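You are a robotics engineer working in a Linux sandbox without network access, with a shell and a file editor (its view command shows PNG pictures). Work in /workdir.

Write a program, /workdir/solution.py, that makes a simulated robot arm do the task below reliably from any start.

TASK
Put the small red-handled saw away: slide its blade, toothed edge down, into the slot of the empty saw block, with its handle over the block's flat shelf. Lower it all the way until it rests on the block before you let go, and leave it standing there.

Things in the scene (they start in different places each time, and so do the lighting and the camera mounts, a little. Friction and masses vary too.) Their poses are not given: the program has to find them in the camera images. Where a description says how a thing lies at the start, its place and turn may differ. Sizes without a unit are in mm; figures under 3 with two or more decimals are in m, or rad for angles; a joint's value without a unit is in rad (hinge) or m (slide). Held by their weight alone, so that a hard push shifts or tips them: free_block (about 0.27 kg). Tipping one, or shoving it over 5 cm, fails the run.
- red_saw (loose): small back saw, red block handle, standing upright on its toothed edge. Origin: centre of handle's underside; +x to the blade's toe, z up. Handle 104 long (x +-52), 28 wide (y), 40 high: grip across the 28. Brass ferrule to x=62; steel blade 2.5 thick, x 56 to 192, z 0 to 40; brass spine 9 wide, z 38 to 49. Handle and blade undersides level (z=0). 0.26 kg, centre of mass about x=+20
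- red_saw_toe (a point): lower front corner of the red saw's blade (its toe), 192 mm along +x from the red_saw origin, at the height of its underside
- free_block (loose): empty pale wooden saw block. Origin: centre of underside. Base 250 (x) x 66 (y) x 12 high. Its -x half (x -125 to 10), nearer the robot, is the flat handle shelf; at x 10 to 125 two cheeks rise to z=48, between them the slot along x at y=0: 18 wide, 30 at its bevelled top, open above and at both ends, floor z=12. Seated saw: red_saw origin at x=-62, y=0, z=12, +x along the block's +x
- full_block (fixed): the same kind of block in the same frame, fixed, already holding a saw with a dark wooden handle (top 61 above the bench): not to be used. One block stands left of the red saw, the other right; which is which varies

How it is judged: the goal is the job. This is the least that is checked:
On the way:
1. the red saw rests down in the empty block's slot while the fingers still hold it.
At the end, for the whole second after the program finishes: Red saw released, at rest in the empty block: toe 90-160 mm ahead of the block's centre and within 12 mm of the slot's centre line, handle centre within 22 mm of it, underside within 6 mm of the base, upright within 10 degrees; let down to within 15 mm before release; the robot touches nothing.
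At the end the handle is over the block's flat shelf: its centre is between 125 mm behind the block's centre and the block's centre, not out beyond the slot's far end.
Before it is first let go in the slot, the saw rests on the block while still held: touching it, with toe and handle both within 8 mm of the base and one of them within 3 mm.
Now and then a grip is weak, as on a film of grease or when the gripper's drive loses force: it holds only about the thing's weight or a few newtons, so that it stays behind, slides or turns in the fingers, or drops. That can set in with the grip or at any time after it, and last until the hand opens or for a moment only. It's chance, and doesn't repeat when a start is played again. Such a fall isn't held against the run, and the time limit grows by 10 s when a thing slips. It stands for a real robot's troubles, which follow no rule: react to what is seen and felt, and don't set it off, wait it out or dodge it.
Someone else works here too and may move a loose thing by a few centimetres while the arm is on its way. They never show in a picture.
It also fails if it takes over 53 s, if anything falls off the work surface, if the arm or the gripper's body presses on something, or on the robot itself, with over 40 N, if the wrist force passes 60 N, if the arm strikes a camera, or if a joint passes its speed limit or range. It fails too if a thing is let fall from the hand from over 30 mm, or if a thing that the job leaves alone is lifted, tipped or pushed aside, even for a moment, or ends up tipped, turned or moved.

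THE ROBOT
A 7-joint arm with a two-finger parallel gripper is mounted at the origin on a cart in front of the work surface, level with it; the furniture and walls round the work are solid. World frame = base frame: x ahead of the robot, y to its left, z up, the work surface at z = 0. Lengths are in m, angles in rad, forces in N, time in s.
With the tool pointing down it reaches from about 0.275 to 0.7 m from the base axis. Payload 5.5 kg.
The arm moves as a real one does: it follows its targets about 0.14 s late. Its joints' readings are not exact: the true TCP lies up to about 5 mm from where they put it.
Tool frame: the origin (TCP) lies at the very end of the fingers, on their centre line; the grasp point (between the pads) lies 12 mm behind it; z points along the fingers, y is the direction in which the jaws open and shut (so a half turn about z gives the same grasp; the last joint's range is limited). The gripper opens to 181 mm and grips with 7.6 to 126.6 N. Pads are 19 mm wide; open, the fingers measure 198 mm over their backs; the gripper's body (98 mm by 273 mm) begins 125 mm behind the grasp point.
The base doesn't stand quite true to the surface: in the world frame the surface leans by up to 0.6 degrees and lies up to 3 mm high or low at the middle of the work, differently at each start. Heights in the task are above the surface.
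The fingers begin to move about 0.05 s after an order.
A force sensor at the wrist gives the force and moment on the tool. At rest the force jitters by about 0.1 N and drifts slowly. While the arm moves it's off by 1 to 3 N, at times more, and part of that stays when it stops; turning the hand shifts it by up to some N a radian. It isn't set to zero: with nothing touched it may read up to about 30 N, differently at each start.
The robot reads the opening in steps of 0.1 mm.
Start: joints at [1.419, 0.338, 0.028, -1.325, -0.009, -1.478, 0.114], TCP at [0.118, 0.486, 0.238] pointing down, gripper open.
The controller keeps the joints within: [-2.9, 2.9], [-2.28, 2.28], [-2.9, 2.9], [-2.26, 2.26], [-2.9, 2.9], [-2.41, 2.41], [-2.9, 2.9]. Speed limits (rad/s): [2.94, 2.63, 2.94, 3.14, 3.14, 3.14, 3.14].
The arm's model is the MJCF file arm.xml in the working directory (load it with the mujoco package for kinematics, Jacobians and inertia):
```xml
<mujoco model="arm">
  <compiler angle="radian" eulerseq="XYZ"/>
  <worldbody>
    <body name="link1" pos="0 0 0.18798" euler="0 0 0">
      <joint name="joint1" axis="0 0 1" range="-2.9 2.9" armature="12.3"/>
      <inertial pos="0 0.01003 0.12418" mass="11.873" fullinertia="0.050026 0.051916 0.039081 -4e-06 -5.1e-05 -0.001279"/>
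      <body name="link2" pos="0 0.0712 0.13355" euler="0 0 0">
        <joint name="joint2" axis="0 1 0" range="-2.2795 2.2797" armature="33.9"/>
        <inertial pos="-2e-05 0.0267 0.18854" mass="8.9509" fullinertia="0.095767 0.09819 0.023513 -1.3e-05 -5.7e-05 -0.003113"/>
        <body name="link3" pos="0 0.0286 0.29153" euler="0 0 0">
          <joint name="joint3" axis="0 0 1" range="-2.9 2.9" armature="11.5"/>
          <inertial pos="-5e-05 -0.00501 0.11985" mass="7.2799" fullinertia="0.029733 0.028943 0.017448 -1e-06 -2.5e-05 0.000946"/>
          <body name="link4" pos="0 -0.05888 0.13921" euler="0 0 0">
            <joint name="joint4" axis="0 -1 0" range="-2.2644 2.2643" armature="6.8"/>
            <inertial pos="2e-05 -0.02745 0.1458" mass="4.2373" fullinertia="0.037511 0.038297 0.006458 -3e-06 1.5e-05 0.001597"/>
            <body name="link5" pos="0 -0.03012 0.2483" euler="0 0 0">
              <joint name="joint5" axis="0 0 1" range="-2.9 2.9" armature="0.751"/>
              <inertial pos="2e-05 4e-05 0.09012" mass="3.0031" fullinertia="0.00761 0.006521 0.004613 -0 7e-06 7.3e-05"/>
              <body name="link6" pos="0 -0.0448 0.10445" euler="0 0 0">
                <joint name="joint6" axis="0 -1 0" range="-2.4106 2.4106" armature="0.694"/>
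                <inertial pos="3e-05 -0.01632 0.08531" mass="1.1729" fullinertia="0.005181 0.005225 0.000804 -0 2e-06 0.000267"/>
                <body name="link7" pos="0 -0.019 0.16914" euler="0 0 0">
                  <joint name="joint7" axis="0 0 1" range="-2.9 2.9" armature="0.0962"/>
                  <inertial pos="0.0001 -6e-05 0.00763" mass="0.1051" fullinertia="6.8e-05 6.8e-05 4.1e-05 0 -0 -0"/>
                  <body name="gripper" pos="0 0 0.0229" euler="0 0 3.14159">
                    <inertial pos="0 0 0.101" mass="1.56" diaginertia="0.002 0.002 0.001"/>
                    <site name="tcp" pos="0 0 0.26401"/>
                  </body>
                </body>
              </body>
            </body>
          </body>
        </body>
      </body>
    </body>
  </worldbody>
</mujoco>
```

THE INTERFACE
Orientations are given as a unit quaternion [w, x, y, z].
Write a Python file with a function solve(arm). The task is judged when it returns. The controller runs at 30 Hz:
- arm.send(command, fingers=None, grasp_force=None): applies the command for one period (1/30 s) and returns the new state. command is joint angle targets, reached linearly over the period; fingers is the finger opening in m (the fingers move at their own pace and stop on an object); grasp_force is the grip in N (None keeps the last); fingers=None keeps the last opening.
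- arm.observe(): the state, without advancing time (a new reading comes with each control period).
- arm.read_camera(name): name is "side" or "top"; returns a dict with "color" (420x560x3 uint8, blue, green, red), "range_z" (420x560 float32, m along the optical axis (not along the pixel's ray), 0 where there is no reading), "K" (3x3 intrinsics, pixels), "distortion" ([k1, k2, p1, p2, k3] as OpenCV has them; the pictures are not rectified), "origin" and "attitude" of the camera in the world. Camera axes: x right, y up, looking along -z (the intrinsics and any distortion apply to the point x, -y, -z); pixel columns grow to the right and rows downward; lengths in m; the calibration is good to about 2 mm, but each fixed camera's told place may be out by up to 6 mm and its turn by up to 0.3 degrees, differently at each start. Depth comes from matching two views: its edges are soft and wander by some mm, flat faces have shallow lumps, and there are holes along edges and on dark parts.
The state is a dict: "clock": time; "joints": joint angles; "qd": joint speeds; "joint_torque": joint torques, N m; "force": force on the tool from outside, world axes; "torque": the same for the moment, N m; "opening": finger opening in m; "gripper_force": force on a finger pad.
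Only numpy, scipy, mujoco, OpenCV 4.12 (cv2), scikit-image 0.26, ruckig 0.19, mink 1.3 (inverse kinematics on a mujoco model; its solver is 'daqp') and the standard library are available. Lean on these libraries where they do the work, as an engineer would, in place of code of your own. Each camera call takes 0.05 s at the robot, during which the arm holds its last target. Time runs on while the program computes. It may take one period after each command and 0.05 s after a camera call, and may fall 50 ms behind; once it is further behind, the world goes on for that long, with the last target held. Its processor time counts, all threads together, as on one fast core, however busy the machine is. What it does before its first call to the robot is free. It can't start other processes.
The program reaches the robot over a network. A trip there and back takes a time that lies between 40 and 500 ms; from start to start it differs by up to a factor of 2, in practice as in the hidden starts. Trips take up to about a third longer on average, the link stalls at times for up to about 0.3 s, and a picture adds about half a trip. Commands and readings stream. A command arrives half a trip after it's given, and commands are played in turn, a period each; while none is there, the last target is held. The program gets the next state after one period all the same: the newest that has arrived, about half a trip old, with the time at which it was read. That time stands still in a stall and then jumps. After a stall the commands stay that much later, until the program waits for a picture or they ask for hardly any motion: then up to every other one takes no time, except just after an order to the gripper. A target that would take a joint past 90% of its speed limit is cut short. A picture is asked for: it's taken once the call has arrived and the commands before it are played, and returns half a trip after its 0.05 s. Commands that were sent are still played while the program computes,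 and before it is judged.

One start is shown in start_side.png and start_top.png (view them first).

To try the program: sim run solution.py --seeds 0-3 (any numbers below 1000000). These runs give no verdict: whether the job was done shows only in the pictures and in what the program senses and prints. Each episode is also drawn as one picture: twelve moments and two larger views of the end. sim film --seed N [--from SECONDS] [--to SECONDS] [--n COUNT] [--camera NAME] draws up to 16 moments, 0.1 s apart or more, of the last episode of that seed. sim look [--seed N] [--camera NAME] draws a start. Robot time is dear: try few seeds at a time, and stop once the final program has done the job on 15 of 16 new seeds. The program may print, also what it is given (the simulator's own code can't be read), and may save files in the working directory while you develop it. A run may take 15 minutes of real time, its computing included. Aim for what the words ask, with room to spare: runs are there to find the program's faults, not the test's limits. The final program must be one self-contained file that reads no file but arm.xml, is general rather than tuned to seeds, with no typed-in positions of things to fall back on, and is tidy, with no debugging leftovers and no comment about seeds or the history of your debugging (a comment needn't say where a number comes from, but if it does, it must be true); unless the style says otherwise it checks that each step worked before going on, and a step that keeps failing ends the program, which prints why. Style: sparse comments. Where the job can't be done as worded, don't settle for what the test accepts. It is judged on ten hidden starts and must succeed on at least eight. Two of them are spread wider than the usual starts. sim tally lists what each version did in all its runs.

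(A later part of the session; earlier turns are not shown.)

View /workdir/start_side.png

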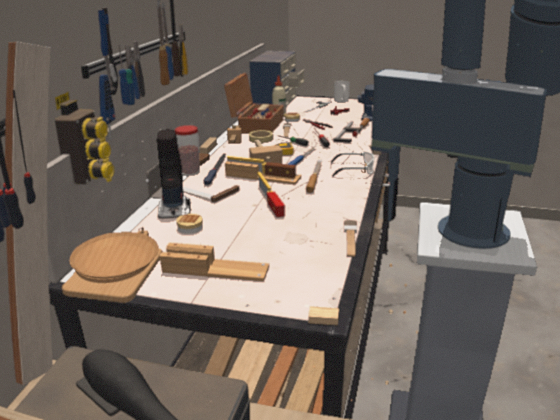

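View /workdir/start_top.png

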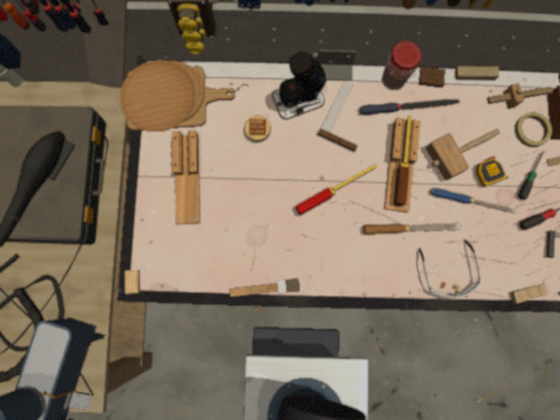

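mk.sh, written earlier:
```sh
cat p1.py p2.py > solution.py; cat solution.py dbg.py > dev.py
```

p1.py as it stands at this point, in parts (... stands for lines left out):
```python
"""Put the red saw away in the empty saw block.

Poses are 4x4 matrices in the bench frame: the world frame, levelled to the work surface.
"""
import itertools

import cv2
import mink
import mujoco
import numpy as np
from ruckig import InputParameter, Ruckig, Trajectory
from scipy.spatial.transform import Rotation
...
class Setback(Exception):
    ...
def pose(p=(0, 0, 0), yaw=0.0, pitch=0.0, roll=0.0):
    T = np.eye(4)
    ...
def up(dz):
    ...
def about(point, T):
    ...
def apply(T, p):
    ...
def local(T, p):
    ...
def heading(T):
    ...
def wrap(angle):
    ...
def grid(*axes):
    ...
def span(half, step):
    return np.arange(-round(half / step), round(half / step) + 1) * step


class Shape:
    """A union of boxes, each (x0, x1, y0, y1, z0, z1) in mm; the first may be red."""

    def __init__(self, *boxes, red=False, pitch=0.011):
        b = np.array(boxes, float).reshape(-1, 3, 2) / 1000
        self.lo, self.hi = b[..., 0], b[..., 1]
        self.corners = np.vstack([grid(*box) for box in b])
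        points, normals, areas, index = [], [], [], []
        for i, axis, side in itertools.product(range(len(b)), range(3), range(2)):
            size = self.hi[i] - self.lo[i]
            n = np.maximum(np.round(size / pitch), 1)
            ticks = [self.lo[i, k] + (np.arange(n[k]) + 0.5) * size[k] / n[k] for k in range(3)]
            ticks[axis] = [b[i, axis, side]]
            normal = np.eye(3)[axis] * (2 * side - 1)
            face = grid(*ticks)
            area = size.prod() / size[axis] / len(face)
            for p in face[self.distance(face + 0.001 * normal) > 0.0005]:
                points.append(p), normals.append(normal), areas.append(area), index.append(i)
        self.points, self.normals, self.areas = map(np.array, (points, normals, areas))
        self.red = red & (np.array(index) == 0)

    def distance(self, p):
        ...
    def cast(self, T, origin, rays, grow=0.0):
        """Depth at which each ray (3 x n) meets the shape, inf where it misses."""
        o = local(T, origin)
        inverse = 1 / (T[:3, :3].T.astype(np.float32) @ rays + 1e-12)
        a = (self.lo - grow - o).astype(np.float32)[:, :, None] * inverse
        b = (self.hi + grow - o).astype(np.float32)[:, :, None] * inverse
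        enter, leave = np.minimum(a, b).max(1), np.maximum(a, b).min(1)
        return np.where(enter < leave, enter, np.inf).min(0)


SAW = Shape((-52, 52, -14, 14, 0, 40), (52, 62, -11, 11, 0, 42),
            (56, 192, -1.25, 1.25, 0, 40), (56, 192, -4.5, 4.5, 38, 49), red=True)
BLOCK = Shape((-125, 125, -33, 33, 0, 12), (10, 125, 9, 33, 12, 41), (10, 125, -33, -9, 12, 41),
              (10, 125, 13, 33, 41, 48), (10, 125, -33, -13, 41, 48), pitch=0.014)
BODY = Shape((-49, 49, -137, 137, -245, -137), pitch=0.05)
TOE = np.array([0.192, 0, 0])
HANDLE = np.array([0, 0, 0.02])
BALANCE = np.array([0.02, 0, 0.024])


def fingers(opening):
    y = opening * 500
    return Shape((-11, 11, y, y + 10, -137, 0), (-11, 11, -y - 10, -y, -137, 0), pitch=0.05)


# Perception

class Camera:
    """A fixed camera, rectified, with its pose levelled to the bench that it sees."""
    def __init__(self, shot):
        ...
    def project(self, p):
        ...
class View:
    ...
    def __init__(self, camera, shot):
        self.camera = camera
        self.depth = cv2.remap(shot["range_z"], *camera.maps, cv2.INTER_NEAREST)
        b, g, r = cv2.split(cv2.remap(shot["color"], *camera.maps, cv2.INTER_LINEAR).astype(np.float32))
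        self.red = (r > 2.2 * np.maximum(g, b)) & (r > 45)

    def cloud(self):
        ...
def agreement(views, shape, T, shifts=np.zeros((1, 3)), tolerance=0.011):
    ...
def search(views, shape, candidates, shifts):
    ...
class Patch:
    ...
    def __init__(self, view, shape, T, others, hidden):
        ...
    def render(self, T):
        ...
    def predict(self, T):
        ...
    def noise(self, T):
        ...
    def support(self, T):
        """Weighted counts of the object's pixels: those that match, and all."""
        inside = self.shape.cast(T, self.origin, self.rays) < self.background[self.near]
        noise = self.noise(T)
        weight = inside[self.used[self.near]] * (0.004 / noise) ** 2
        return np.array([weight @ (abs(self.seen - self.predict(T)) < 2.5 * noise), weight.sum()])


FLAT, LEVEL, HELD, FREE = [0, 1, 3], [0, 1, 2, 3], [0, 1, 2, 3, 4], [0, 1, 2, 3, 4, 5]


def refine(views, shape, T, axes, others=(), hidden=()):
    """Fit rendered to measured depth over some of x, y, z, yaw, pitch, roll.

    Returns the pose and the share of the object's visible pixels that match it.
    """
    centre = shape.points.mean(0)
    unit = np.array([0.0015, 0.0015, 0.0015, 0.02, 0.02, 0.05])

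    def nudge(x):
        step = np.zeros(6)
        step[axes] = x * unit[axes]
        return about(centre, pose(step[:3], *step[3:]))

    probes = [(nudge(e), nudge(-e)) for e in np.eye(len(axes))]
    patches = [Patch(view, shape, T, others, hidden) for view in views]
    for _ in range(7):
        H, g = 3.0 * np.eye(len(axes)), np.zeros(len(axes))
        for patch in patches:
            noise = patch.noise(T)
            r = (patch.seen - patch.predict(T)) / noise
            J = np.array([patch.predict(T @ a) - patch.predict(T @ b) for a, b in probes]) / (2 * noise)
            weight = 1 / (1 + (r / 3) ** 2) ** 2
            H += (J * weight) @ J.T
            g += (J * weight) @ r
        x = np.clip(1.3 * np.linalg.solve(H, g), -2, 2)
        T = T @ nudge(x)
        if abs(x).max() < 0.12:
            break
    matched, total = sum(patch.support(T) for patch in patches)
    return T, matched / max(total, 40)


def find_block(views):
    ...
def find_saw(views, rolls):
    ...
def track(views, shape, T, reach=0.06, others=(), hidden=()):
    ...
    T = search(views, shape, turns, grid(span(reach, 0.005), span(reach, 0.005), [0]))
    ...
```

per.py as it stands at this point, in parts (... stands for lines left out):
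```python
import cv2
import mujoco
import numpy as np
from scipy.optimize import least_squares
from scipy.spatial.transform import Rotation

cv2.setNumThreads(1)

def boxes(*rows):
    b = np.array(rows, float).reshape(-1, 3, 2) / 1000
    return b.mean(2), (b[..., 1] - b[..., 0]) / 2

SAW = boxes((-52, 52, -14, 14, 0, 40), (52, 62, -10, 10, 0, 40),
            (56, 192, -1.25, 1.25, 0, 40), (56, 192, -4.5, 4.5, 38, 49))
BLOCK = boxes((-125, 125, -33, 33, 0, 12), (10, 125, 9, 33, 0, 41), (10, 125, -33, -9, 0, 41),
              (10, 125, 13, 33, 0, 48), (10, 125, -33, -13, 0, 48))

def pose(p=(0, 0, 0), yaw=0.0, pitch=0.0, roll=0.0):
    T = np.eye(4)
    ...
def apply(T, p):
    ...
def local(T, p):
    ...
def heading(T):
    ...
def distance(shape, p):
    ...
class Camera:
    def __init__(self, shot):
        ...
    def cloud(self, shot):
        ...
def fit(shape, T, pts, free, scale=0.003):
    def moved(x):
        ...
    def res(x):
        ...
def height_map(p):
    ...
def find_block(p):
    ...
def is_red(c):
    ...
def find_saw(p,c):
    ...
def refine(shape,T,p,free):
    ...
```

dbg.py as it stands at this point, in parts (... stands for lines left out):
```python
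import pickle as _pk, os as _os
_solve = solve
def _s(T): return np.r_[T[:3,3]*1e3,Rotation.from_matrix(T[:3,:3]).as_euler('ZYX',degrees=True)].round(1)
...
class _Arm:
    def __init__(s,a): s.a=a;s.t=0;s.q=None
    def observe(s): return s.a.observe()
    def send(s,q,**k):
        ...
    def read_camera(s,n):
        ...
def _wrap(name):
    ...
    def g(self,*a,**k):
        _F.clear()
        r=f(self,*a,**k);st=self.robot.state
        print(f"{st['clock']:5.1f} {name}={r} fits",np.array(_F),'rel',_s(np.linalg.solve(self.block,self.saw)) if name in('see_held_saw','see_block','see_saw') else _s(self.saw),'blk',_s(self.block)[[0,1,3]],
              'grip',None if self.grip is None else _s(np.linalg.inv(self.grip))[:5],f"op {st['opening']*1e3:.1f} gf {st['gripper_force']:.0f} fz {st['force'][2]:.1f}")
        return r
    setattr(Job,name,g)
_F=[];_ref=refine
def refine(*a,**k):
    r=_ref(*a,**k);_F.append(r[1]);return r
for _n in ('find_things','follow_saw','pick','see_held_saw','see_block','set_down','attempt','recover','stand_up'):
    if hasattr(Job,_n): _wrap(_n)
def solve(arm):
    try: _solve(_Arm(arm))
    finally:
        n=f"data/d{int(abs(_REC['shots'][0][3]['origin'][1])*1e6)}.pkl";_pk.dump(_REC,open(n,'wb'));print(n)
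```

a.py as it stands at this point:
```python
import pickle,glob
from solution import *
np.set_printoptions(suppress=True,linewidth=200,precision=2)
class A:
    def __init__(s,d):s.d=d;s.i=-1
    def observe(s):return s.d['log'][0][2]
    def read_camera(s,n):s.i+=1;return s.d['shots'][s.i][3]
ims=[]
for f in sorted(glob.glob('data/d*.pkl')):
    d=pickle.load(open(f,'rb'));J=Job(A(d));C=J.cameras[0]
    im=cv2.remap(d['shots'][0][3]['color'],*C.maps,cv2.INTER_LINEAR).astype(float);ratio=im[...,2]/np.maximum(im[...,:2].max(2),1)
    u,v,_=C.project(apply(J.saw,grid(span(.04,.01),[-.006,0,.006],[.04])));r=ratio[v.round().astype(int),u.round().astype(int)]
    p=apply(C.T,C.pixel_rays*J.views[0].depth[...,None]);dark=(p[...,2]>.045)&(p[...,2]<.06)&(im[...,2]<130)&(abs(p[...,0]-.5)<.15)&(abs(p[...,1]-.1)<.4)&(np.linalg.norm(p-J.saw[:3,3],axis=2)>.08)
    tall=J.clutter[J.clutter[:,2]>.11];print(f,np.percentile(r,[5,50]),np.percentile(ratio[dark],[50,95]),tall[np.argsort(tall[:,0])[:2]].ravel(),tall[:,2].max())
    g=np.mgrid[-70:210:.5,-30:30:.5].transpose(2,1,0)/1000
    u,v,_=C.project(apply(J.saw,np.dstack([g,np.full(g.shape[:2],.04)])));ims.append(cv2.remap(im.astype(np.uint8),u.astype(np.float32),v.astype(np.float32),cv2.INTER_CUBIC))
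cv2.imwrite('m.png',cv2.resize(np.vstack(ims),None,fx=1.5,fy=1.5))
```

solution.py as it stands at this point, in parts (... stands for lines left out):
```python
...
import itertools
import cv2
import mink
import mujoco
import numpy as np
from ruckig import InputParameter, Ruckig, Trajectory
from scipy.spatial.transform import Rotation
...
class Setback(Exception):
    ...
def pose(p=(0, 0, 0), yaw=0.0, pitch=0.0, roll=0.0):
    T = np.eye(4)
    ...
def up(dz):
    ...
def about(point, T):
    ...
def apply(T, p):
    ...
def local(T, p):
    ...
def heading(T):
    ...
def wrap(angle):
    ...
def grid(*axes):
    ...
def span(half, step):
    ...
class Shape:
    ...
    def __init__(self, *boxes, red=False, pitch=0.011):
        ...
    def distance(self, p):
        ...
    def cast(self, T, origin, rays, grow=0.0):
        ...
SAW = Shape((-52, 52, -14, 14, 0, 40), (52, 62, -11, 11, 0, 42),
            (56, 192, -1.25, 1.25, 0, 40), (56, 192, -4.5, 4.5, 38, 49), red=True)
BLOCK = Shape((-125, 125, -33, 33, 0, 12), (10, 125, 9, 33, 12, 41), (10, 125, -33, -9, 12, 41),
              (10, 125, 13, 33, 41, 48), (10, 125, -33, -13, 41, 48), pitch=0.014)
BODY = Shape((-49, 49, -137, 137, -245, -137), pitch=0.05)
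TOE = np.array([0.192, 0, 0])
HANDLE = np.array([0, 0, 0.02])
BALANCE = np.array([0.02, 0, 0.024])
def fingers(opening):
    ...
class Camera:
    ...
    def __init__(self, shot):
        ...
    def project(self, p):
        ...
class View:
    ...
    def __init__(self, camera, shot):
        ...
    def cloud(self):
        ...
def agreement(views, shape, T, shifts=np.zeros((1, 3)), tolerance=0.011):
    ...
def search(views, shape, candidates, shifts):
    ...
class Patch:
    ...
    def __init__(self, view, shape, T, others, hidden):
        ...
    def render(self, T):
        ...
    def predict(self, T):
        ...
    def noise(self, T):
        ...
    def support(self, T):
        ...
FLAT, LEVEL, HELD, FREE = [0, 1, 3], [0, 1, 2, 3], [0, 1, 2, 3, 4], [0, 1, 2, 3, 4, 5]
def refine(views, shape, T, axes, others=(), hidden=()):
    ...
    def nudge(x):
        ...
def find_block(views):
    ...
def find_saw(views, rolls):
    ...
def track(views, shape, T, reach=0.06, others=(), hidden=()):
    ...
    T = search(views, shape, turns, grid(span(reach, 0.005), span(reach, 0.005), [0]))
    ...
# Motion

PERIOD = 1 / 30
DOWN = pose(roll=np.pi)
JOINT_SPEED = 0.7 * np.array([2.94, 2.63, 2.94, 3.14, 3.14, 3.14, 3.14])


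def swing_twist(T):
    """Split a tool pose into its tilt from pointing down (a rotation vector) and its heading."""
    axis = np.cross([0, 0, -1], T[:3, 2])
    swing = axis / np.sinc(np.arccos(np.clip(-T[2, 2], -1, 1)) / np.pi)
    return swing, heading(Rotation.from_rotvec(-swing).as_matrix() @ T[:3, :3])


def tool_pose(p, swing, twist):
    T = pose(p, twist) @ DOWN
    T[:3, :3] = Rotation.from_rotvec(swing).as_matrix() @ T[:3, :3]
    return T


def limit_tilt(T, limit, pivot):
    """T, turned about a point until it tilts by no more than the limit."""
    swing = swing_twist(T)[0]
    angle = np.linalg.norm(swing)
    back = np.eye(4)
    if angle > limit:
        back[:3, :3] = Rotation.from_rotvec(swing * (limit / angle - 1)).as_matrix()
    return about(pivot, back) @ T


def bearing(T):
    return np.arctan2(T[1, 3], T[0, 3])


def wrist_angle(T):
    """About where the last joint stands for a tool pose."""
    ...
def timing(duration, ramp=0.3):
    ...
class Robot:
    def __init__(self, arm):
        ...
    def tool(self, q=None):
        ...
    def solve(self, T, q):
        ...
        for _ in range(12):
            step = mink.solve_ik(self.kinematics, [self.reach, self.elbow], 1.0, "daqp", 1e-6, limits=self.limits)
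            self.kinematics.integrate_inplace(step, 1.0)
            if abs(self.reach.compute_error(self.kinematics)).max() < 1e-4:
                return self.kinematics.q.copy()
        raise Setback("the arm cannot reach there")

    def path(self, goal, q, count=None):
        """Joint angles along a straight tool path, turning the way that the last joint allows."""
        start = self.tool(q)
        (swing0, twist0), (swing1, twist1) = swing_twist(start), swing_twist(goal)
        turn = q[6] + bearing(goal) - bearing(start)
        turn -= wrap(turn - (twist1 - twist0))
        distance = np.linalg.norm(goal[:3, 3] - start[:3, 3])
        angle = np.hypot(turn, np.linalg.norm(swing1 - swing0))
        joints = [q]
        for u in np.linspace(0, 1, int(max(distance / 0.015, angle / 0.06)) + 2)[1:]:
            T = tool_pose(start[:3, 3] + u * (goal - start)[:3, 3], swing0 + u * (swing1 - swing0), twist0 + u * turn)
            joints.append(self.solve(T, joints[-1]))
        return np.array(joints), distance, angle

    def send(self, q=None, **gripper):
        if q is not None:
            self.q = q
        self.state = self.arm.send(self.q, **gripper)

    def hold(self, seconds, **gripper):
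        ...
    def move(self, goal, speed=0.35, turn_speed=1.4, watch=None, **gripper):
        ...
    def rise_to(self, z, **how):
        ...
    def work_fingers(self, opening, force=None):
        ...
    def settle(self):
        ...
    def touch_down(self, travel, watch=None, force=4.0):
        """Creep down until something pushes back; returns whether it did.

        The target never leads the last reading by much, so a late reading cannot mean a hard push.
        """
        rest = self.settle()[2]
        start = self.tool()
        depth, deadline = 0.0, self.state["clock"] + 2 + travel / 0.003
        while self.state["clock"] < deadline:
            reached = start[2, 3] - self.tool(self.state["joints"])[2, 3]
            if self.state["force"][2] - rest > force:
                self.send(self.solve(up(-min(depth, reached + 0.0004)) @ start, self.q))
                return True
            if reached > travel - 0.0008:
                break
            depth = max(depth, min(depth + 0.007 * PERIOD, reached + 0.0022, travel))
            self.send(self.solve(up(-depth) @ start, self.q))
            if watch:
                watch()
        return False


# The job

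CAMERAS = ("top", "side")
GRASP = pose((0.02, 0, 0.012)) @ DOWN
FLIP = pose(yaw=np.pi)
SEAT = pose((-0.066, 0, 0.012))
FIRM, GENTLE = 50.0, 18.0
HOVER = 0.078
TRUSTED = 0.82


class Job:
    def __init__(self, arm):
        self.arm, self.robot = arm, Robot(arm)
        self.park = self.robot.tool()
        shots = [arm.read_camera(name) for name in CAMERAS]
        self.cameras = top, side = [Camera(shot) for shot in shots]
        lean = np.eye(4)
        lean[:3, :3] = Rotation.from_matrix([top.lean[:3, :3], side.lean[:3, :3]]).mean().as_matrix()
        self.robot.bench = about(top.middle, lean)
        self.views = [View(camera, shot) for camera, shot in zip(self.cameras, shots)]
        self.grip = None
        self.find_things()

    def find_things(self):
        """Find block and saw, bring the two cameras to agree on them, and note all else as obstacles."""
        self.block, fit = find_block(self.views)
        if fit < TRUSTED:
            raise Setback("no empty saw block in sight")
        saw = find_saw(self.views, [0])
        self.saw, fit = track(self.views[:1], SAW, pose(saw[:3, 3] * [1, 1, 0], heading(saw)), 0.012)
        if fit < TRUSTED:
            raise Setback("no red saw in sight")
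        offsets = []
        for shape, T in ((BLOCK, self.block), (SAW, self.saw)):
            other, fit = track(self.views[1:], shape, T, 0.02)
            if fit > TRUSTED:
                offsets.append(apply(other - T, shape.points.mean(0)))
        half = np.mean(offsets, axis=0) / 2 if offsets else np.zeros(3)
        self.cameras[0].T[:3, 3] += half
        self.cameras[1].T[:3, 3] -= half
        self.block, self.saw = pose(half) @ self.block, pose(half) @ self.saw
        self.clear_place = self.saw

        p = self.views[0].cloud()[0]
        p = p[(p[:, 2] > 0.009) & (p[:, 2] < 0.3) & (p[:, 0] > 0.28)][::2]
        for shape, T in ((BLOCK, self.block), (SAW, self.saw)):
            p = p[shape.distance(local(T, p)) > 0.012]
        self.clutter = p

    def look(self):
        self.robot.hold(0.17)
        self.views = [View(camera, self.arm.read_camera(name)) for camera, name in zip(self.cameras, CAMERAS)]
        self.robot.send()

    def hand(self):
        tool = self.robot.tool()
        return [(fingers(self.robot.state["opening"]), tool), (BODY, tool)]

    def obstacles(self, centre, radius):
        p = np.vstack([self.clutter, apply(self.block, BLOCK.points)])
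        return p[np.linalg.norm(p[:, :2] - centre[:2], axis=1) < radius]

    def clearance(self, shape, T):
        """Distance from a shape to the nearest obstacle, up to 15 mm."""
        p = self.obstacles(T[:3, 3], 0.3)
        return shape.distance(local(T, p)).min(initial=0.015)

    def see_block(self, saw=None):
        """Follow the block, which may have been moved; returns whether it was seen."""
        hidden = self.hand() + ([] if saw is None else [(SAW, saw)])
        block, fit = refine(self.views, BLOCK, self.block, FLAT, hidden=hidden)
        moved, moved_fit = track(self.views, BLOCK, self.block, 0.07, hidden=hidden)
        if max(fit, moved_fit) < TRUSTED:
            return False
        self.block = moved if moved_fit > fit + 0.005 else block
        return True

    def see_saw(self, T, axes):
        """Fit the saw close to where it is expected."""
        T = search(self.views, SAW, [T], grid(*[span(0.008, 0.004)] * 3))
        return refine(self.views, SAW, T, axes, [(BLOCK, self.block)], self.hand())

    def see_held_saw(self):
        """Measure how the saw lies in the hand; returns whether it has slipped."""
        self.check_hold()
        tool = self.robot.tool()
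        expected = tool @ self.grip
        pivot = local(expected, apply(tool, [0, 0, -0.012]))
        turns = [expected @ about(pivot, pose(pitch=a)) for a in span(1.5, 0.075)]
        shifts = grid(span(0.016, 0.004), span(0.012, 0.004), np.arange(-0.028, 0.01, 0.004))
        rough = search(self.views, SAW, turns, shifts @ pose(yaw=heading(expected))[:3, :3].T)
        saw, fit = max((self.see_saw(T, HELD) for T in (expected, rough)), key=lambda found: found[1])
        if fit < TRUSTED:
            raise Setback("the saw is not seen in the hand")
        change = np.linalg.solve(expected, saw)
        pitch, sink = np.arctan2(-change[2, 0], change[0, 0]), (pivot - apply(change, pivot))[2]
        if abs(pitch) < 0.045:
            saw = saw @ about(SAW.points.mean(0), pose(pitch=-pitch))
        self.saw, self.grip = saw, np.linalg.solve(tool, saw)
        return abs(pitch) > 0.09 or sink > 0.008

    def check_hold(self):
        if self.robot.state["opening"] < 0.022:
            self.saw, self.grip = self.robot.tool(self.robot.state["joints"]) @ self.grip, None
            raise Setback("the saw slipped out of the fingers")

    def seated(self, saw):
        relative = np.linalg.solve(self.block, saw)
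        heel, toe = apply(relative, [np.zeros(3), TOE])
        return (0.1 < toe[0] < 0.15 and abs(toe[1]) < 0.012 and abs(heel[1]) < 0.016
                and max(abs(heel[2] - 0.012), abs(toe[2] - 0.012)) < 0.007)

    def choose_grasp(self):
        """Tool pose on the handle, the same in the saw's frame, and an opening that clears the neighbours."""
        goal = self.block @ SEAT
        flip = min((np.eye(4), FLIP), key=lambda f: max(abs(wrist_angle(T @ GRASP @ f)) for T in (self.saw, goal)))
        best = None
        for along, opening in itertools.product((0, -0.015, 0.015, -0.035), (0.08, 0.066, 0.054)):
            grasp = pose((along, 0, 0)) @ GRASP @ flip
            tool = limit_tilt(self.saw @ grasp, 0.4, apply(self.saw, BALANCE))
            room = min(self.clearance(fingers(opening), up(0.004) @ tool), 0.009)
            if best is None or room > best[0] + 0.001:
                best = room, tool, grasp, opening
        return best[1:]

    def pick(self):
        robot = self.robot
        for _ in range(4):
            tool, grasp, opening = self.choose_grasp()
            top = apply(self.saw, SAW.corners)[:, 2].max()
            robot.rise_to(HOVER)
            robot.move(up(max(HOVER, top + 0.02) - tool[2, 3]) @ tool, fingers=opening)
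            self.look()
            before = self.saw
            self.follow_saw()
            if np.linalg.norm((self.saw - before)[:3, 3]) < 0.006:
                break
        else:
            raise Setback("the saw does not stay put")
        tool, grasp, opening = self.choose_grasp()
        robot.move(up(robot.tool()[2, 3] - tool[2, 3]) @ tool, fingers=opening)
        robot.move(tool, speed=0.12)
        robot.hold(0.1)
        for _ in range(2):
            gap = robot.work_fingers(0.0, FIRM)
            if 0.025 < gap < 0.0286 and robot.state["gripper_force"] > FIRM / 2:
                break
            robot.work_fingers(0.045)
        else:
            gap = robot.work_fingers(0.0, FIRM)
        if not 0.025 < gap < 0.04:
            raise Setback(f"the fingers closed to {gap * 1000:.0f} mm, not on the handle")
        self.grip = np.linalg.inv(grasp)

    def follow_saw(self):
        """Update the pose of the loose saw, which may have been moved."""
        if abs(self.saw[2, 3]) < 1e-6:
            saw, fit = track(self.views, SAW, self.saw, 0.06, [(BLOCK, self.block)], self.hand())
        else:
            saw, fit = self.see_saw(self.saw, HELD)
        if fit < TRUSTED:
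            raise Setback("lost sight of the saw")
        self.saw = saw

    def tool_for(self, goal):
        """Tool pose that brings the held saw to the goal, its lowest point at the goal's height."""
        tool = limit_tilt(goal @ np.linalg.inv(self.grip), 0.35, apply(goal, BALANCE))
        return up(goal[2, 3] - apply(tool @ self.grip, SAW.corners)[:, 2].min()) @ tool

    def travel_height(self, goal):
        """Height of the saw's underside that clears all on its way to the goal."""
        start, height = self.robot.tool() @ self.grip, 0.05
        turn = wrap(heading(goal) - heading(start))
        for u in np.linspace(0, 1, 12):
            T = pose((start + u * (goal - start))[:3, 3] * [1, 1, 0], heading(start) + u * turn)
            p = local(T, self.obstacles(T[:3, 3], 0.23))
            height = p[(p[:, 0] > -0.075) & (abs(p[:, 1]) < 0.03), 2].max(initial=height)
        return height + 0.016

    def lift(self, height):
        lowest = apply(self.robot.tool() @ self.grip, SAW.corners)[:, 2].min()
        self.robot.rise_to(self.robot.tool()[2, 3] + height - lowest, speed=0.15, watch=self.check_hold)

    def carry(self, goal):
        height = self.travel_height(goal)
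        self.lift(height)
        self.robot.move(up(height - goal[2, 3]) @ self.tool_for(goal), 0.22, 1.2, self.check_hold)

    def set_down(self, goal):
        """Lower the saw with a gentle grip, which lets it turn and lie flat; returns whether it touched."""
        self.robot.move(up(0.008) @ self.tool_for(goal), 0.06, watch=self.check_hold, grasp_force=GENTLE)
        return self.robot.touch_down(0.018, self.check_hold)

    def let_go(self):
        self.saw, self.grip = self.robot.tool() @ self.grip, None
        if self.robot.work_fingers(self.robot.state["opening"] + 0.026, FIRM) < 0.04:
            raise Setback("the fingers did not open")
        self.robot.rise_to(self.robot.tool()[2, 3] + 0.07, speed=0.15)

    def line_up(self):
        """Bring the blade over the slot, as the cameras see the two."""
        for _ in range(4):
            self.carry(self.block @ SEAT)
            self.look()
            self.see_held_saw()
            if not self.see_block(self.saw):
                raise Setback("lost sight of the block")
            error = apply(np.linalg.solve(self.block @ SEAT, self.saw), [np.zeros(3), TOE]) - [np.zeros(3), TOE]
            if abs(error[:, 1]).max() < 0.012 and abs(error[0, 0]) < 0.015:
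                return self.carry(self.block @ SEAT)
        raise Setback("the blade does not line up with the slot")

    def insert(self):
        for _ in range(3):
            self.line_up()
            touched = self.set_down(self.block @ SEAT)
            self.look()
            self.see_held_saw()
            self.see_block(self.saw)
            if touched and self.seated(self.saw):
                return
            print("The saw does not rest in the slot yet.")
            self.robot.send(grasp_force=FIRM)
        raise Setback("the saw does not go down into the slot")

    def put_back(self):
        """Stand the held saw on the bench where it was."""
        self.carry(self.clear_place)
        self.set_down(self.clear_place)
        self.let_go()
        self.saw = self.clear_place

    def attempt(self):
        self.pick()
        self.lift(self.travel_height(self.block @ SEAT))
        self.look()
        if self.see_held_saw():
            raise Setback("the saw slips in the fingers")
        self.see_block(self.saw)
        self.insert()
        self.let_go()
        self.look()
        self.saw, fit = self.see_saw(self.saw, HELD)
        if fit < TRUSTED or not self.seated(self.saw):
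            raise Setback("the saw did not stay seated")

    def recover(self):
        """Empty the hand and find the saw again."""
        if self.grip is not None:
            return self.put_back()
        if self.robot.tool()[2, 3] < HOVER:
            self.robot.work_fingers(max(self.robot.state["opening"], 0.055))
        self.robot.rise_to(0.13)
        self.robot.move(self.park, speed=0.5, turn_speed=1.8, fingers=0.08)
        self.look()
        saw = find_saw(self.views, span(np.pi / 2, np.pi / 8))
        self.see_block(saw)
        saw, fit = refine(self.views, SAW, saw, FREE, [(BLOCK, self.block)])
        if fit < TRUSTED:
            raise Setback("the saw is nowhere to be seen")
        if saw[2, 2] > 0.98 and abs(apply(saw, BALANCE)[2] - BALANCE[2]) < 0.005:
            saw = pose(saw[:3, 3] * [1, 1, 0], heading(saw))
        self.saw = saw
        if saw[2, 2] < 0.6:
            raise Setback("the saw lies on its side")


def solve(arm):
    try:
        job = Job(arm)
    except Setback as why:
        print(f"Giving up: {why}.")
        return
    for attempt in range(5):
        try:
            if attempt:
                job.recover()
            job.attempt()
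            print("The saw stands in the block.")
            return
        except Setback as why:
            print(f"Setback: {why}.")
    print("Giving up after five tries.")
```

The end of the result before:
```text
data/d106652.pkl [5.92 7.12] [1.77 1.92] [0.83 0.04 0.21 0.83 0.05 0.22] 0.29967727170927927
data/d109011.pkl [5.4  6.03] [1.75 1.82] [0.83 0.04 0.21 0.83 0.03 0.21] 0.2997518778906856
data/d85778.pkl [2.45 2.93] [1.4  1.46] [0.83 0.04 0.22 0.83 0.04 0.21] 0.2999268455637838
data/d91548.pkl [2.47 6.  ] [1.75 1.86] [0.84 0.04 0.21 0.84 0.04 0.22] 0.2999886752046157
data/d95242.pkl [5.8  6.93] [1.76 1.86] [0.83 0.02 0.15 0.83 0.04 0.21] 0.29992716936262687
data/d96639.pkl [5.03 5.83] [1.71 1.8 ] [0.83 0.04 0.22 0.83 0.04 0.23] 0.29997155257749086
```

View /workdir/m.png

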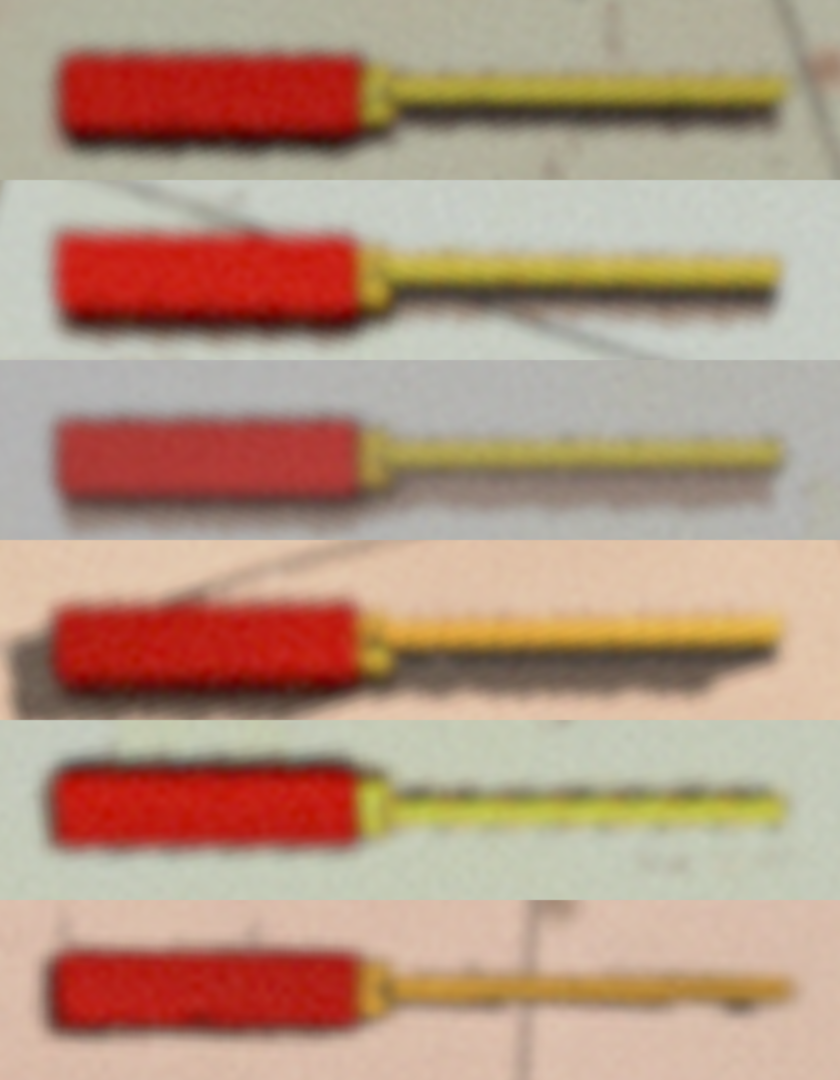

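```bash
cd /workdir; python - <<'E'
s=open('p1.py').read()
s=s.replace("self.red = (r > 2.2 * np.maximum(g, b)) & (r > 45)","self.red = (r > 1.6 * np.maximum(g, b)) & (r - g > 4 * (g - b)) & (r > 40)")
s=s.replace("(52, 62, -11, 11, 0, 42)","(52, 62, -10, 10, 0, 40)")
s=s.replace("import itertools\n","import itertools\nfrom collections import namedtuple\n")
s=s.replace('''    centre = shape.points.mean(0)
    unit =''','''    frame = pose(apply(T, shape.points.mean(0)), heading(T))
    frame = np.linalg.solve(T, frame)
    unit =''')
s=s.replace('''    frame = pose(apply(T, shape.points.mean(0)), heading(T))
    frame = np.linalg.solve(T, frame)
''','''    level = np.linalg.solve(T, pose(apply(T, shape.points.mean(0)), heading(T)))
''')
s=s.replace("return about(centre, pose(step[:3], *step[3:]))","return level @ pose(step[:3], *step[3:]) @ np.linalg.inv(level)")
s=s.replace("FLAT, LEVEL, HELD, FREE = [0, 1, 3], [0, 1, 2, 3], [0, 1, 2, 3, 4], [0, 1, 2, 3, 4, 5]","FLAT, HELD, FREE = [0, 1, 3], [0, 1, 2, 3, 4], [0, 1, 2, 3, 4, 5]")
s=s.replace("BODY = Shape((-49, 49, -137, 137, -245, -137), pitch=0.05)","BODY = Shape((-49, 49, -137, 137, -245, -137), (-45, 45, -45, 45, -480, -245), pitch=0.1)")
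s=s.replace("pitch=0.011","spacing=0.011").replace("size / pitch","size / spacing").replace("pitch=0.014","spacing=0.014").replace("pitch=0.1)","spacing=0.1)").replace("pitch=0.05)","spacing=0.1)")
s=s.replace('''def fingers(opening):
    y = opening * 500
    return Shape((-11, 11, y, y + 10, -137, 0), (-11, 11, -y - 10, -y, -137, 0), spacing=0.1)
''','''@functools.cache
def fingers(opening):
    y = opening * 500
    return Shape((-11, 11, y, y + 10, -137, 0), (-11, 11, -y - 10, -y, -137, 0), spacing=0.2)


def roll_of(T):
    return np.arctan2(T[2, 1], T[2, 2])


def lowest(saw):
    return apply(saw, SAW.corners)[:, 2].min()


def on_bench(xy, yaw, roll=0.0):
    """Pose of the saw standing or lying flat on the bench."""
    T = pose((*xy, 0), yaw, roll=roll)
    return up(-lowest(T)) @ T
''').replace("import itertools\n","import functools\nimport itertools\n")
open('p1.py','w').write(s)

s=open('p2.py').read()
s=s[:s.index('# The job')]
a=s.index('def swing_twist');b=s.index('def bearing')
s=s[:a]+'''def swing_twist(T):
    """Split a tool pose into its heading and, in that heading's frame, its tilt as a rotation vector."""
    swing = np.cross([0, 0, -1], T[:3, 2]) / np.sinc(np.arccos(np.clip(-T[2, 2], -1, 1)) / np.pi)
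    twist = heading(Rotation.from_rotvec(-swing).as_matrix() @ T[:3, :3])
    return local(pose(yaw=twist), swing), twist


def tool_pose(p, swing, twist):
    T = pose(p, twist)
    T[:3, :3] = T[:3, :3] @ Rotation.from_rotvec(swing).as_matrix()
    return T @ DOWN


def limit_tilt(T, limit):
    swing, twist = swing_twist(T)
    return tool_pose(T[:3, 3], swing * min(1, limit / max(np.linalg.norm(swing), 1e-9)), twist)


'''+s[b:]
s=s.replace("def path(self, goal, q, count=None):","def path(self, goal, q):")
s=s.replace("reached + 0.0004","reached + 0.0001").replace("reached + 0.0022","reached + 0.0017").replace("travel / 0.003","travel / 0.002")
s+='''# The job

CAMERAS = ("top", "side")
SEAT = pose((-0.066, 0, 0.012))
FIRM, GENTLE = 50.0, 14.0
HOVER = 0.078
TRUSTED = 0.82

# frame: the tool in the saw's frame; tilt: how far the tool may lean; roll: the saw's, once put down.
Grasp = namedtuple("Grasp", "frame opening width tilt roll")


def handle_grasps():
    """From above, across the handle of an upright saw, at its centre of mass if there is room."""
    for along, opening in itertools.product((0.02, 0.005, 0.035, -0.015), (0.08, 0.066, 0.054)):
        yield Grasp(pose((along, 0, 0.012)) @ DOWN, opening, 0.028, 0.4, 0.0)


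def righting_grasps(side):
    """End to end on the handle of a fallen saw, leaning, so that leaning the other way stands it up."""
    for lean, opening in itertools.product((0.78, 0.58, 0.36), (0.142, 0.132)):
        corner = np.array([0.005, side * 0.003, 0.024])
        frame = pose(corner, roll=-side * (np.pi / 2 - lean)) @ pose((0, side * 0.0095, 0), np.pi / 2) @ DOWN
        yield Grasp(frame, opening, 0.114, 0.96, 0.0)


def shifting_grasps(side):
    """From above, across the handle of a fallen saw, to lay it where it can be righted."""
    for along, opening in itertools.product((0.02, 0.0, -0.02), (0.08, 0.064)):
        yield Grasp(pose((along, -side * 0.002, 0.02), roll=-side * np.pi / 2) @ DOWN, opening, 0.04, 0.4, side * np.pi / 2)


class Job:
    def __init__(self, arm):
        self.arm, self.robot = arm, Robot(arm)
        self.park = self.robot.tool()
        self.cameras = self.views = self.clutter = None
        self.block = self.saw = self.start_place = None
        self.grasp = None
        self.in_hand = None

    # Seeing

    def survey(self):
        """Find block and saw, bring the two cameras to agree on them, and note all else as clutter."""
        shots = [self.arm.read_camera(name) for name in CAMERAS]
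        self.cameras = top, side = [Camera(shot) for shot in shots]
        self.views = [View(camera, shot) for camera, shot in zip(self.cameras, shots)]
        lean = np.eye(4)
        lean[:3, :3] = Rotation.from_matrix([top.lean[:3, :3], side.lean[:3, :3]]).mean().as_matrix()
        self.robot.bench = about(top.middle, lean)

        block, fit = find_block(self.views)
        if fit < TRUSTED:
            raise Setback("no empty saw block in sight")
        saw = find_saw(self.views, [0])
        saw, fit = track(self.views[:1], SAW, on_bench(saw[:2, 3], heading(saw)), 0.012)
        if fit < TRUSTED:
            raise Setback("no red saw in sight")
        offsets = []
        for shape, T in ((BLOCK, block), (SAW, saw)):
            other, fit = track(self.views[1:], shape, T, 0.02)
            if fit > TRUSTED:
                offsets.append(apply(other - T, shape.points.mean(0)))
        half = np.mean(offsets, axis=0) / 2 if offsets else np.zeros(3)
        top.T[:3, 3] += half
        side.T[:3, 3] -= half
        self.block, self.saw = pose(half) @ block, pose(half) @ saw
        self.start_place = self.saw

        p = self.views[0].cloud()[0]
        p = p[(p[:, 2] > 0.009) & (p[:, 2] < 0.3)][::2]
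        for shape, T in ((BLOCK, self.block), (SAW, self.saw)):
            p = p[shape.distance(local(T, p)) > 0.012]
        p = p[np.linalg.norm(p[:, :2] - self.park[:2, 3], axis=1) > 0.17]
        tall = p[p[:, 2] > 0.1][::2]
        self.clutter = np.vstack([p, tall * [1, 1, 0.75], tall * [1, 1, 0.5]])

    def look(self):
        self.robot.hold(0.17)
        self.views = [View(camera, self.arm.read_camera(name)) for camera, name in zip(self.cameras, CAMERAS)]
        self.robot.send()

    def hand(self):
        tool = self.robot.tool()
        return [(fingers(round(self.robot.state["opening"], 3)), tool), (BODY, tool)]

    def see_block(self):
        """Follow the block, which may have been moved; returns whether it was seen."""
        hidden = self.hand() + [(SAW, self.saw)]
        block, fit = refine(self.views, BLOCK, self.block, FLAT, hidden=hidden)
        moved, moved_fit = track(self.views, BLOCK, self.block, 0.07, hidden=hidden)
        if max(fit, moved_fit) < TRUSTED:
            return False
        self.block = moved if moved_fit > fit + 0.005 else block
        return True

    def fit_saw(self, T):
        T = search(self.views, SAW, [T], grid(*[span(0.008, 0.004)] * 3))
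        return refine(self.views, SAW, T, HELD, [(BLOCK, self.block)], self.hand())

    def see_loose_saw(self):
        """Follow the saw, which may have been moved; returns by how much."""
        if abs(lowest(self.saw)) < 1e-5 and abs(self.saw[2, 0]) < 1e-5:
            saw, fit = track(self.views, SAW, self.saw, 0.06, [(BLOCK, self.block)], self.hand())
        else:
            saw, fit = self.fit_saw(self.saw)
        if fit < TRUSTED:
            raise Setback("lost sight of the saw")
        shift = np.linalg.norm(apply(saw - self.saw, BALANCE))
        self.saw = saw
        return shift

    def see_held_saw(self):
        """Measure how the saw lies in the hand; returns whether it has slipped."""
        self.check_hold()
        tool = self.robot.tool()
        expected = tool @ self.in_hand
        pivot = local(expected, apply(tool, [0, 0, -0.012]))
        turns = [expected @ about(pivot, pose(pitch=a)) for a in span(1.5, 0.075)]
        shifts = grid(span(0.016, 0.004), span(0.012, 0.004), np.arange(-0.028, 0.01, 0.004))
        rough = search(self.views, SAW, turns, apply(pose(yaw=heading(expected)), shifts))
        saw, fit = max((self.fit_saw(T) for T in (expected, rough)), key=lambda found: found[1])
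        if fit < TRUSTED:
            raise Setback("the saw is not seen in the hand")
        self.saw = saw
        change = np.linalg.solve(expected, saw)
        pitch, sink = np.arctan2(-change[2, 0], change[0, 0]), -apply(saw - expected, pivot)[2]
        # For small changes of pitch and height the joints are a better witness than the cameras.
        if abs(pitch) < 0.045:
            saw = saw @ about(SAW.points.mean(0), pose(pitch=-pitch))
            if abs(sink) < 0.005:
                saw = up(-apply(saw - expected, pivot)[2]) @ saw
        self.in_hand = np.linalg.solve(tool, saw)
        return abs(pitch) > 0.09 or sink > 0.008

    def find_saw_again(self):
        self.robot.rise_to(0.13)
        self.robot.move(self.park, speed=0.55, turn_speed=2.0, fingers=0.08)
        self.look()
        self.saw = find_saw(self.views, span(np.pi / 2, np.pi / 8))
        if not self.see_block():
            raise Setback("lost sight of the block")
        saw, fit = refine(self.views, SAW, self.saw, FREE, [(BLOCK, self.block)])
        if fit < TRUSTED:
            raise Setback("the saw is nowhere to be seen")
        flat = on_bench(saw[:2, 3], heading(saw), np.pi / 2 * round(roll_of(saw) / (np.pi / 2)))
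        self.saw = flat if abs(apply(saw - flat, SAW.corners)[:, 2]).max() < 0.007 else saw

    def seated(self, slack=0.007):
        heel, toe = apply(np.linalg.solve(self.block, self.saw), [np.zeros(3), TOE])
        return (0.1 < toe[0] < 0.15 and abs(toe[1]) < 0.013 and abs(heel[1]) < 0.018
                and -0.009 < min(heel[2], toe[2]) - SEAT[2, 3] and max(heel[2], toe[2]) - SEAT[2, 3] < slack)

    def check_hold(self):
        if self.robot.state["opening"] < 0.8 * self.grasp.width:
            self.in_hand = None
            raise Setback("the saw slipped out of the fingers")

    # Planning

    def obstacles(self, centre, radius):
        p = np.vstack([self.clutter, apply(self.block, BLOCK.points)])
        return p[np.linalg.norm(p[:, :2] - centre[:2], axis=1) < radius]

    def room(self, shape, T):
        """Distance from a shape to the nearest obstacle, up to 30 mm."""
        p = local(T, self.obstacles(T[:3, 3], 0.45))
        p = p[((p > shape.lo.min(0) - 0.03) & (p < shape.hi.max(0) + 0.03)).all(1)]
        return shape.distance(p).min(initial=0.03)

    def tool_for(self, goal, in_hand, tilt):
        """Tool pose that brings the held saw to the goal, as nearly as the tool may lean."""
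        tool = limit_tilt(goal @ np.linalg.inv(in_hand), tilt)
        saw = tool @ in_hand
        return pose((*apply(goal - saw, BALANCE)[:2], lowest(goal) - lowest(saw))) @ tool

    def free_places(self, roll):
        """Poses on the bench with room round them, near where the saw started."""
        if roll == 0:
            yield from (T for T in [self.start_place] if self.room(SAW, T) > 0.02)
        shifts = grid((0, -0.04, 0.04), span(0.15, 0.05))
        for shift, turn in itertools.product(sorted(shifts, key=np.linalg.norm), (0, 0.4, -0.4)):
            T = on_bench(self.start_place[:2, 3] + shift, heading(self.block) + turn, roll)
            if self.room(SAW, T) >= 0.03 and self.room(fingers(0.08), T @ pose(BALANCE - [0, 0, 0.01]) @ DOWN) >= 0.02:
                yield T

    def plan(self, grasps, goals, finger_room):
        """The first grasp and goal that the arm can reach without touching anything else."""
        for grasp in grasps:
            if self.room(fingers(grasp.opening), up(0.004) @ limit_tilt(self.saw @ grasp.frame, grasp.tilt)) < finger_room:
                continue
            for goal in goals:
                options = []
                for frame in (grasp.frame, grasp.frame @ pose(yaw=np.pi)):
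                    tools = limit_tilt(self.saw @ frame, grasp.tilt), self.tool_for(goal, np.linalg.inv(frame), grasp.tilt)
                    options.append((max(abs(wrist_angle(T)) for T in tools), frame, tools))
                _, frame, (first, last) = min(options, key=lambda option: option[0])
                if self.room(BODY, first) < 0.012 or not self.robot.can_follow([up(0.07) @ first, first]):
                    break
                if self.room(BODY, last) >= 0.012 and self.robot.can_follow([up(0.07) @ first, up(0.07) @ last, last]):
                    return grasp._replace(frame=frame), goal
        return None

    def choose_grasp(self):
        """A grasp and where to take the saw with it: the slot if it is upright, else a free place."""
        roll = roll_of(self.saw)
        side = np.sign(roll)
        if abs(roll) < 0.8:
            choices = [(handle_grasps(), [self.block @ SEAT], room) for room in (0.009, 0.005, 0.001)]
        else:
            choices = [(righting_grasps(side), list(itertools.islice(self.free_places(0), 5)), 0.004),
                       (shifting_grasps(side), list(itertools.islice(self.free_places(side * np.pi / 2), 3)), 0.002)]
        for choice in choices:
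            if found := self.plan(*choice):
                return found
        raise Setback("no way to take hold of the saw")

    def travel_height(self, goal):
        """Height of the saw's underside that clears all on its way to the goal."""
        start, height = self.robot.tool() @ self.in_hand, 0.05
        turn = wrap(heading(goal) - heading(start))
        for u in np.linspace(0, 1, 12):
            T = pose((start + u * (goal - start))[:3, 3] * [1, 1, 0], heading(start) + u * turn)
            p = local(T, self.obstacles(T[:3, 3], 0.21))
            height = p[(p[:, 0] > -0.075) & (abs(p[:, 1]) < 0.03), 2].max(initial=height)
        return height + 0.016

    # Handling

    def pick(self):
        """Take hold of the saw; returns where it is to go."""
        robot = self.robot
        for _ in range(4):
            self.grasp, goal = self.choose_grasp()
            tool = limit_tilt(self.saw @ self.grasp.frame, self.grasp.tilt)
            height = max(HOVER, apply(self.saw, SAW.corners)[:, 2].max() + 0.02)
            robot.rise_to(height)
            robot.move(up(height - tool[2, 3]) @ tool, fingers=self.grasp.opening)
            self.look()
            if self.see_loose_saw() < 0.007:
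                break
            self.see_block()
        else:
            raise Setback("the saw does not stay put")
        tool = limit_tilt(self.saw @ self.grasp.frame, self.grasp.tilt)
        robot.move(up(height - tool[2, 3]) @ tool)
        if self.grasp.width > 0.1:
            # One fingertip has only the ferrule to hold: find the blade by touch and stay just above it.
            robot.move(up(0.008) @ tool, speed=0.1)
            if not robot.touch_down(0.017, force=2.5):
                raise Setback("the fingertip did not find the blade")
            robot.move(up(0.0015) @ robot.tool())
        else:
            robot.move(tool, speed=0.12)
        self.close_fingers()
        self.in_hand = np.linalg.inv(self.grasp.frame)
        return goal

    def close_fingers(self):
        """Grip, and grip anew if the handle sits askew or the drive is weak."""
        robot, width = self.robot, self.grasp.width
        robot.hold(0.1)
        for tries_left in (2, 1, 0):
            gap = robot.work_fingers(0.0, FIRM)
            if not 0.85 * width < gap < width + 0.012:
                raise Setback(f"the fingers closed to {gap * 1000:.0f} mm, not on the handle")
            square = gap < 1.025 * width or tries_left < 2
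            if square and robot.state["gripper_force"] > FIRM / 2:
                return
            robot.work_fingers(gap + 0.016)
        raise Setback("the gripper does not grip")

    def lift(self, goal):
        """Lift the saw clear of all on the way to the goal; returns the height."""
        height, tool = self.travel_height(goal), self.robot.tool()
        self.robot.rise_to(tool[2, 3] + height - lowest(tool @ self.in_hand), speed=0.15, watch=self.check_hold)
        return height

    def carry(self, goal):
        height = self.lift(goal)
        tool = self.tool_for(goal, self.in_hand, self.grasp.tilt)
        self.robot.move(up(height - lowest(goal)) @ tool, 0.22, 1.2, self.check_hold)

    def set_down(self, goal):
        """Lower the saw in a gentle grip, which lets it turn and lie flat; returns whether it was felt to touch."""
        tool = self.tool_for(goal, self.in_hand, self.grasp.tilt)
        self.robot.move(up(0.008) @ tool, 0.06, watch=self.check_hold, grasp_force=GENTLE)
        return self.robot.touch_down(0.015, self.check_hold)

    def let_go(self):
        robot = self.robot
        self.in_hand = None
        opening = robot.state["opening"] + 0.026
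        if robot.work_fingers(opening) < opening - 0.015:
            raise Setback("the fingers did not open")
        robot.move(robot.tool() @ up(-0.065), speed=0.15)

    def put_on_bench(self, place):
        self.carry(place)
        self.set_down(place)
        self.let_go()
        self.saw = place

    def line_up(self):
        """Bring the blade over the slot, as the cameras see the two."""
        for _ in range(4):
            self.carry(self.block @ SEAT)
            self.look()
            self.see_held_saw()
            if not self.see_block():
                raise Setback("lost sight of the block")
            target = self.tool_for(self.block @ SEAT, self.in_hand, self.grasp.tilt) @ self.in_hand
            if abs(apply(target - self.saw, [np.zeros(3), TOE])[:, :2]).max() < 0.013:
                return self.carry(self.block @ SEAT)
        raise Setback("the blade does not line up with the slot")

    def insert(self):
        for _ in range(3):
            self.line_up()
            touched = self.set_down(self.block @ SEAT)
            self.look()
            self.see_held_saw()
            self.see_block()
            if self.seated(0.007 if touched else 0.003):
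                return
            print("The saw does not rest in the slot yet.")
            self.robot.send(grasp_force=FIRM)
        raise Setback("the saw does not go down into the slot")

    def put_away(self):
        for _ in range(3):
            upright = abs(roll_of(self.saw)) < 0.8
            goal = self.pick()
            if upright:
                break
            print("The saw has fallen over; righting it.")
            self.put_on_bench(goal)
        else:
            raise Setback("the saw cannot be stood up")
        self.lift(goal)
        self.look()
        as_grasped = self.in_hand
        if self.see_held_saw():
            raise Setback("the saw slips in the fingers")
        self.in_hand = as_grasped
        self.see_block()
        self.insert()
        self.let_go()
        self.look()
        self.saw, fit = self.fit_saw(self.saw)
        if fit < TRUSTED or not self.seated():
            raise Setback("the saw did not stay seated")

    def start_over(self):
        """Get to an empty hand and a known saw."""
        if self.block is None:
            self.survey()
        elif self.in_hand is not None:
            place = next(self.free_places(self.grasp.roll), None)
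            if place is None:
                raise Setback("no room to put the saw down")
            self.put_on_bench(place)
        else:
            if self.robot.state["gripper_force"] > 1 and self.robot.state["opening"] > 0.002:
                self.let_go()
            self.find_saw_again()


def solve(arm):
    job = Job(arm)
    for _ in range(6):
        try:
            job.start_over()
            job.put_away()
            print("The saw stands in the block.")
            return
        except Setback as why:
            print(f"Setback: {why}.")
    print("Giving up after six setbacks.")
'''
s=s.replace('''    def send(self, q=None''','''    def can_follow(self, poses):
        q = self.q
        try:
            for T in poses:
                q = self.path(T, q, coarse=4)[0][-1]
        except Setback:
            return False
        return True

    def send(self, q=None''').replace("def path(self, goal, q):","def path(self, goal, q, coarse=1):").replace("int(max(distance / 0.015, angle / 0.06))","int(max(distance / 0.015, angle / 0.06) / coarse)")
open('p2.py','w').write(s)
s=open('dbg.py').read()
s=s.replace("('find_things','follow_saw','pick','see_held_saw','see_block','set_down','attempt','recover','stand_up')","('survey','see_loose_saw','close_fingers','see_held_saw','set_down','put_away','find_saw_again','put_on_bench')").replace("self.grip","self.in_hand").replace("in('see_held_saw','see_block','see_saw')","in('see_held_saw','put_away')").replace("{name}={r}","{name}={r if not isinstance(r,float) else round(r,4)}")
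open('dbg.py','w').write(s)
E
sh mk.sh; cat > t3.py <<'E'
import pickle,glob,time
from solution import *
np.set_printoptions(suppress=True,linewidth=200,precision=2)
def s(T): return np.r_[T[:3,3]*1e3,Rotation.from_matrix(T[:3,:3]).as_euler('ZYX',degrees=True)].round(0)
class A:
    def __init__(s,d):s.d=d;s.i=-1
    def observe(s):return s.d['log'][0][2]
    def read_camera(s,n):s.i+=1;return s.d['shots'][s.i][3]
if __name__=='__main__':
 for side in(1,-1):
  g=next(righting_grasps(side));T=on_bench((0,0),0,side*np.pi/2);print(side,roll_of(T),apply(T@g.frame,[[-.0095,0,0],[.0095,0,0],[0,0,-.1]])*1e3,apply(T,[0,0,.049])*1e3)
  g=next(shifting_grasps(side));print(apply(T@g.frame,[[0,.02,0],[0,0,-.1]])*1e3)
 rng=np.random.default_rng(0)
 for f in sorted(glob.glob('data/d*.pkl'))[:4]:
    d=pickle.load(open(f,'rb'));J=Job(A(d));J.survey();t=time.time();g,goal=J.choose_grasp();print(f,s(J.saw),g.opening,g.frame[0,3],time.time()-t,[int(v.red.sum()) for v in J.views])
    S=J.saw;G=J.block@SEAT
    for u in(0,.3,.6):
      for side in(1,-1):
        J.saw=on_bench((S+u*(G-S))[:2,3],heading(S)+u*wrap(heading(G)-heading(S)),side*np.pi/2);t=time.time()
        try:g,goal=J.choose_grasp();print('  ',s(J.saw),g.width,np.degrees(np.linalg.norm(swing_twist(J.saw@g.frame)[0])).round(),s(goal),round(time.time()-t,2))
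        except Setback as e:print('  ',s(J.saw),e,time.time()-t)
E
python t3.py
```

```text
1 1.5707963267948963 [[  5.   -24.    17.  ]
 [  5.   -10.49  30.36]
 [  5.   -87.57  94.77]] [  0. -49.  14.]
[[ 20. -40.  12.]
 [ 20. -20. 112.]]
-1 -1.5707963267948963 [[ 5.   10.49 30.36]
 [ 5.   24.   17.  ]
 [ 5.   87.57 94.77]] [ 0. 49. 14.]
[[ 20.   0.  12.]
 [ 20.  20. 112.]]
data/d106652.pkl [426. -88.   0.  20.   0.   0.] 0.08 0.02 0.016587495803833008 [1626, 483]
   [426. -88.  14.  20.   0.  90.] 0.114 45.0 [426.  12.   0.   0.   0.   0.] 0.14
   [426. -88.  14.  20.   0. -90.] 0.04 0.0 [426. -38.  14.  23.   0. -90.] 0.17
   [ 457. -111.   14.   14.    0.   90.] 0.114 45.0 [426.  12.   0.   0.   0.   0.] 0.14
   [ 457. -111.   14.   14.    0.  -90.] 0.114 21.0 [386. -88.   0.  23.   0.   0.] 0.16
   [ 489. -134.   14.    8.    0.   90.] 0.114 45.0 [426.  12.   0.   0.   0.   0.] 0.15
   [ 489. -134.   14.    8.    0.  -90.] 0.114 21.0 [386. -88.   0.  23.   0.   0.] 0.16
data/d109011.pkl [ 592. -104.    0.   71.    0.    0.] 0.08 -0.015 0.03156089782714844 [1882, 650]
   [ 592. -104.   14.   71.    0.   90.] no way to take hold of the saw 0.20381593704223633
   [ 592. -104.   14.   71.   -0.  -90.] no way to take hold of the saw 0.20871591567993164
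   [588.  22.  14.  48.   0.  90.] no way to take hold of the saw 0.20760488510131836
   [588.  22.  14.  48.   0. -90.] no way to take hold of the saw 0.19944143295288086
   [584. 148.  14.  26.   0.  90.] no way to take hold of the saw 0.19939947128295898
   [584. 148.  14.  26.   0. -90.] no way to take hold of the saw 0.19671320915222168
data/d85778.pkl [430. -79.   0.  71.   0.   0.] 0.08 0.02 0.013672590255737305 [1558, 703]
   [430. -79.  14.  71.   0.  90.] 0.114 45.0 [390. -29.   0.   4.   0.   0.] 0.15
   [430. -79.  14.  71.   0. -90.] 0.04 0.0 [470. -79.  14.   4.   0. -90.] 0.17
   [466.  -3.  14.  51.   0.  90.] 0.114 45.0 [390. -29.   0.   4.   0.   0.] 0.14
   [466.  -3.  14.  51.   0. -90.] 0.04 0.0 [470. -79.  14.   4.   0. -90.] 0.18
   [502.  72.  14.  31.   0.  90.] 0.114 45.0 [390. -29.   0.   4.   0.   0.] 0.15
   [502.  72.  14.  31.   0. -90.] 0.114 33.0 [390. -29.   0.   4.   0.   0.] 0.15
data/d91548.pkl [605.  82.   0. 106.   0.   0.] 0.08 0.02 0.014040708541870117 [1852, 668]
   [605.  82.  14. 106.   0.  90.] no way to take hold of the saw 0.17971038818359375
   [605.  82.  14. 106.   0. -90.] no way to take hold of the saw 0.17388153076171875
   [561. 167.  14.  73.   0.  90.] no way to take hold of the saw 0.17615747451782227
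   [561. 167.  14.  73.   0. -90.] no way to take hold of the saw 0.17190980911254883
   [517. 252.  14.  41.   0.  90.] no way to take hold of the saw 0.17101335525512695
   [517. 252.  14.  41.   0. -90.] no way to take hold of the saw 0.17027544975280762
```

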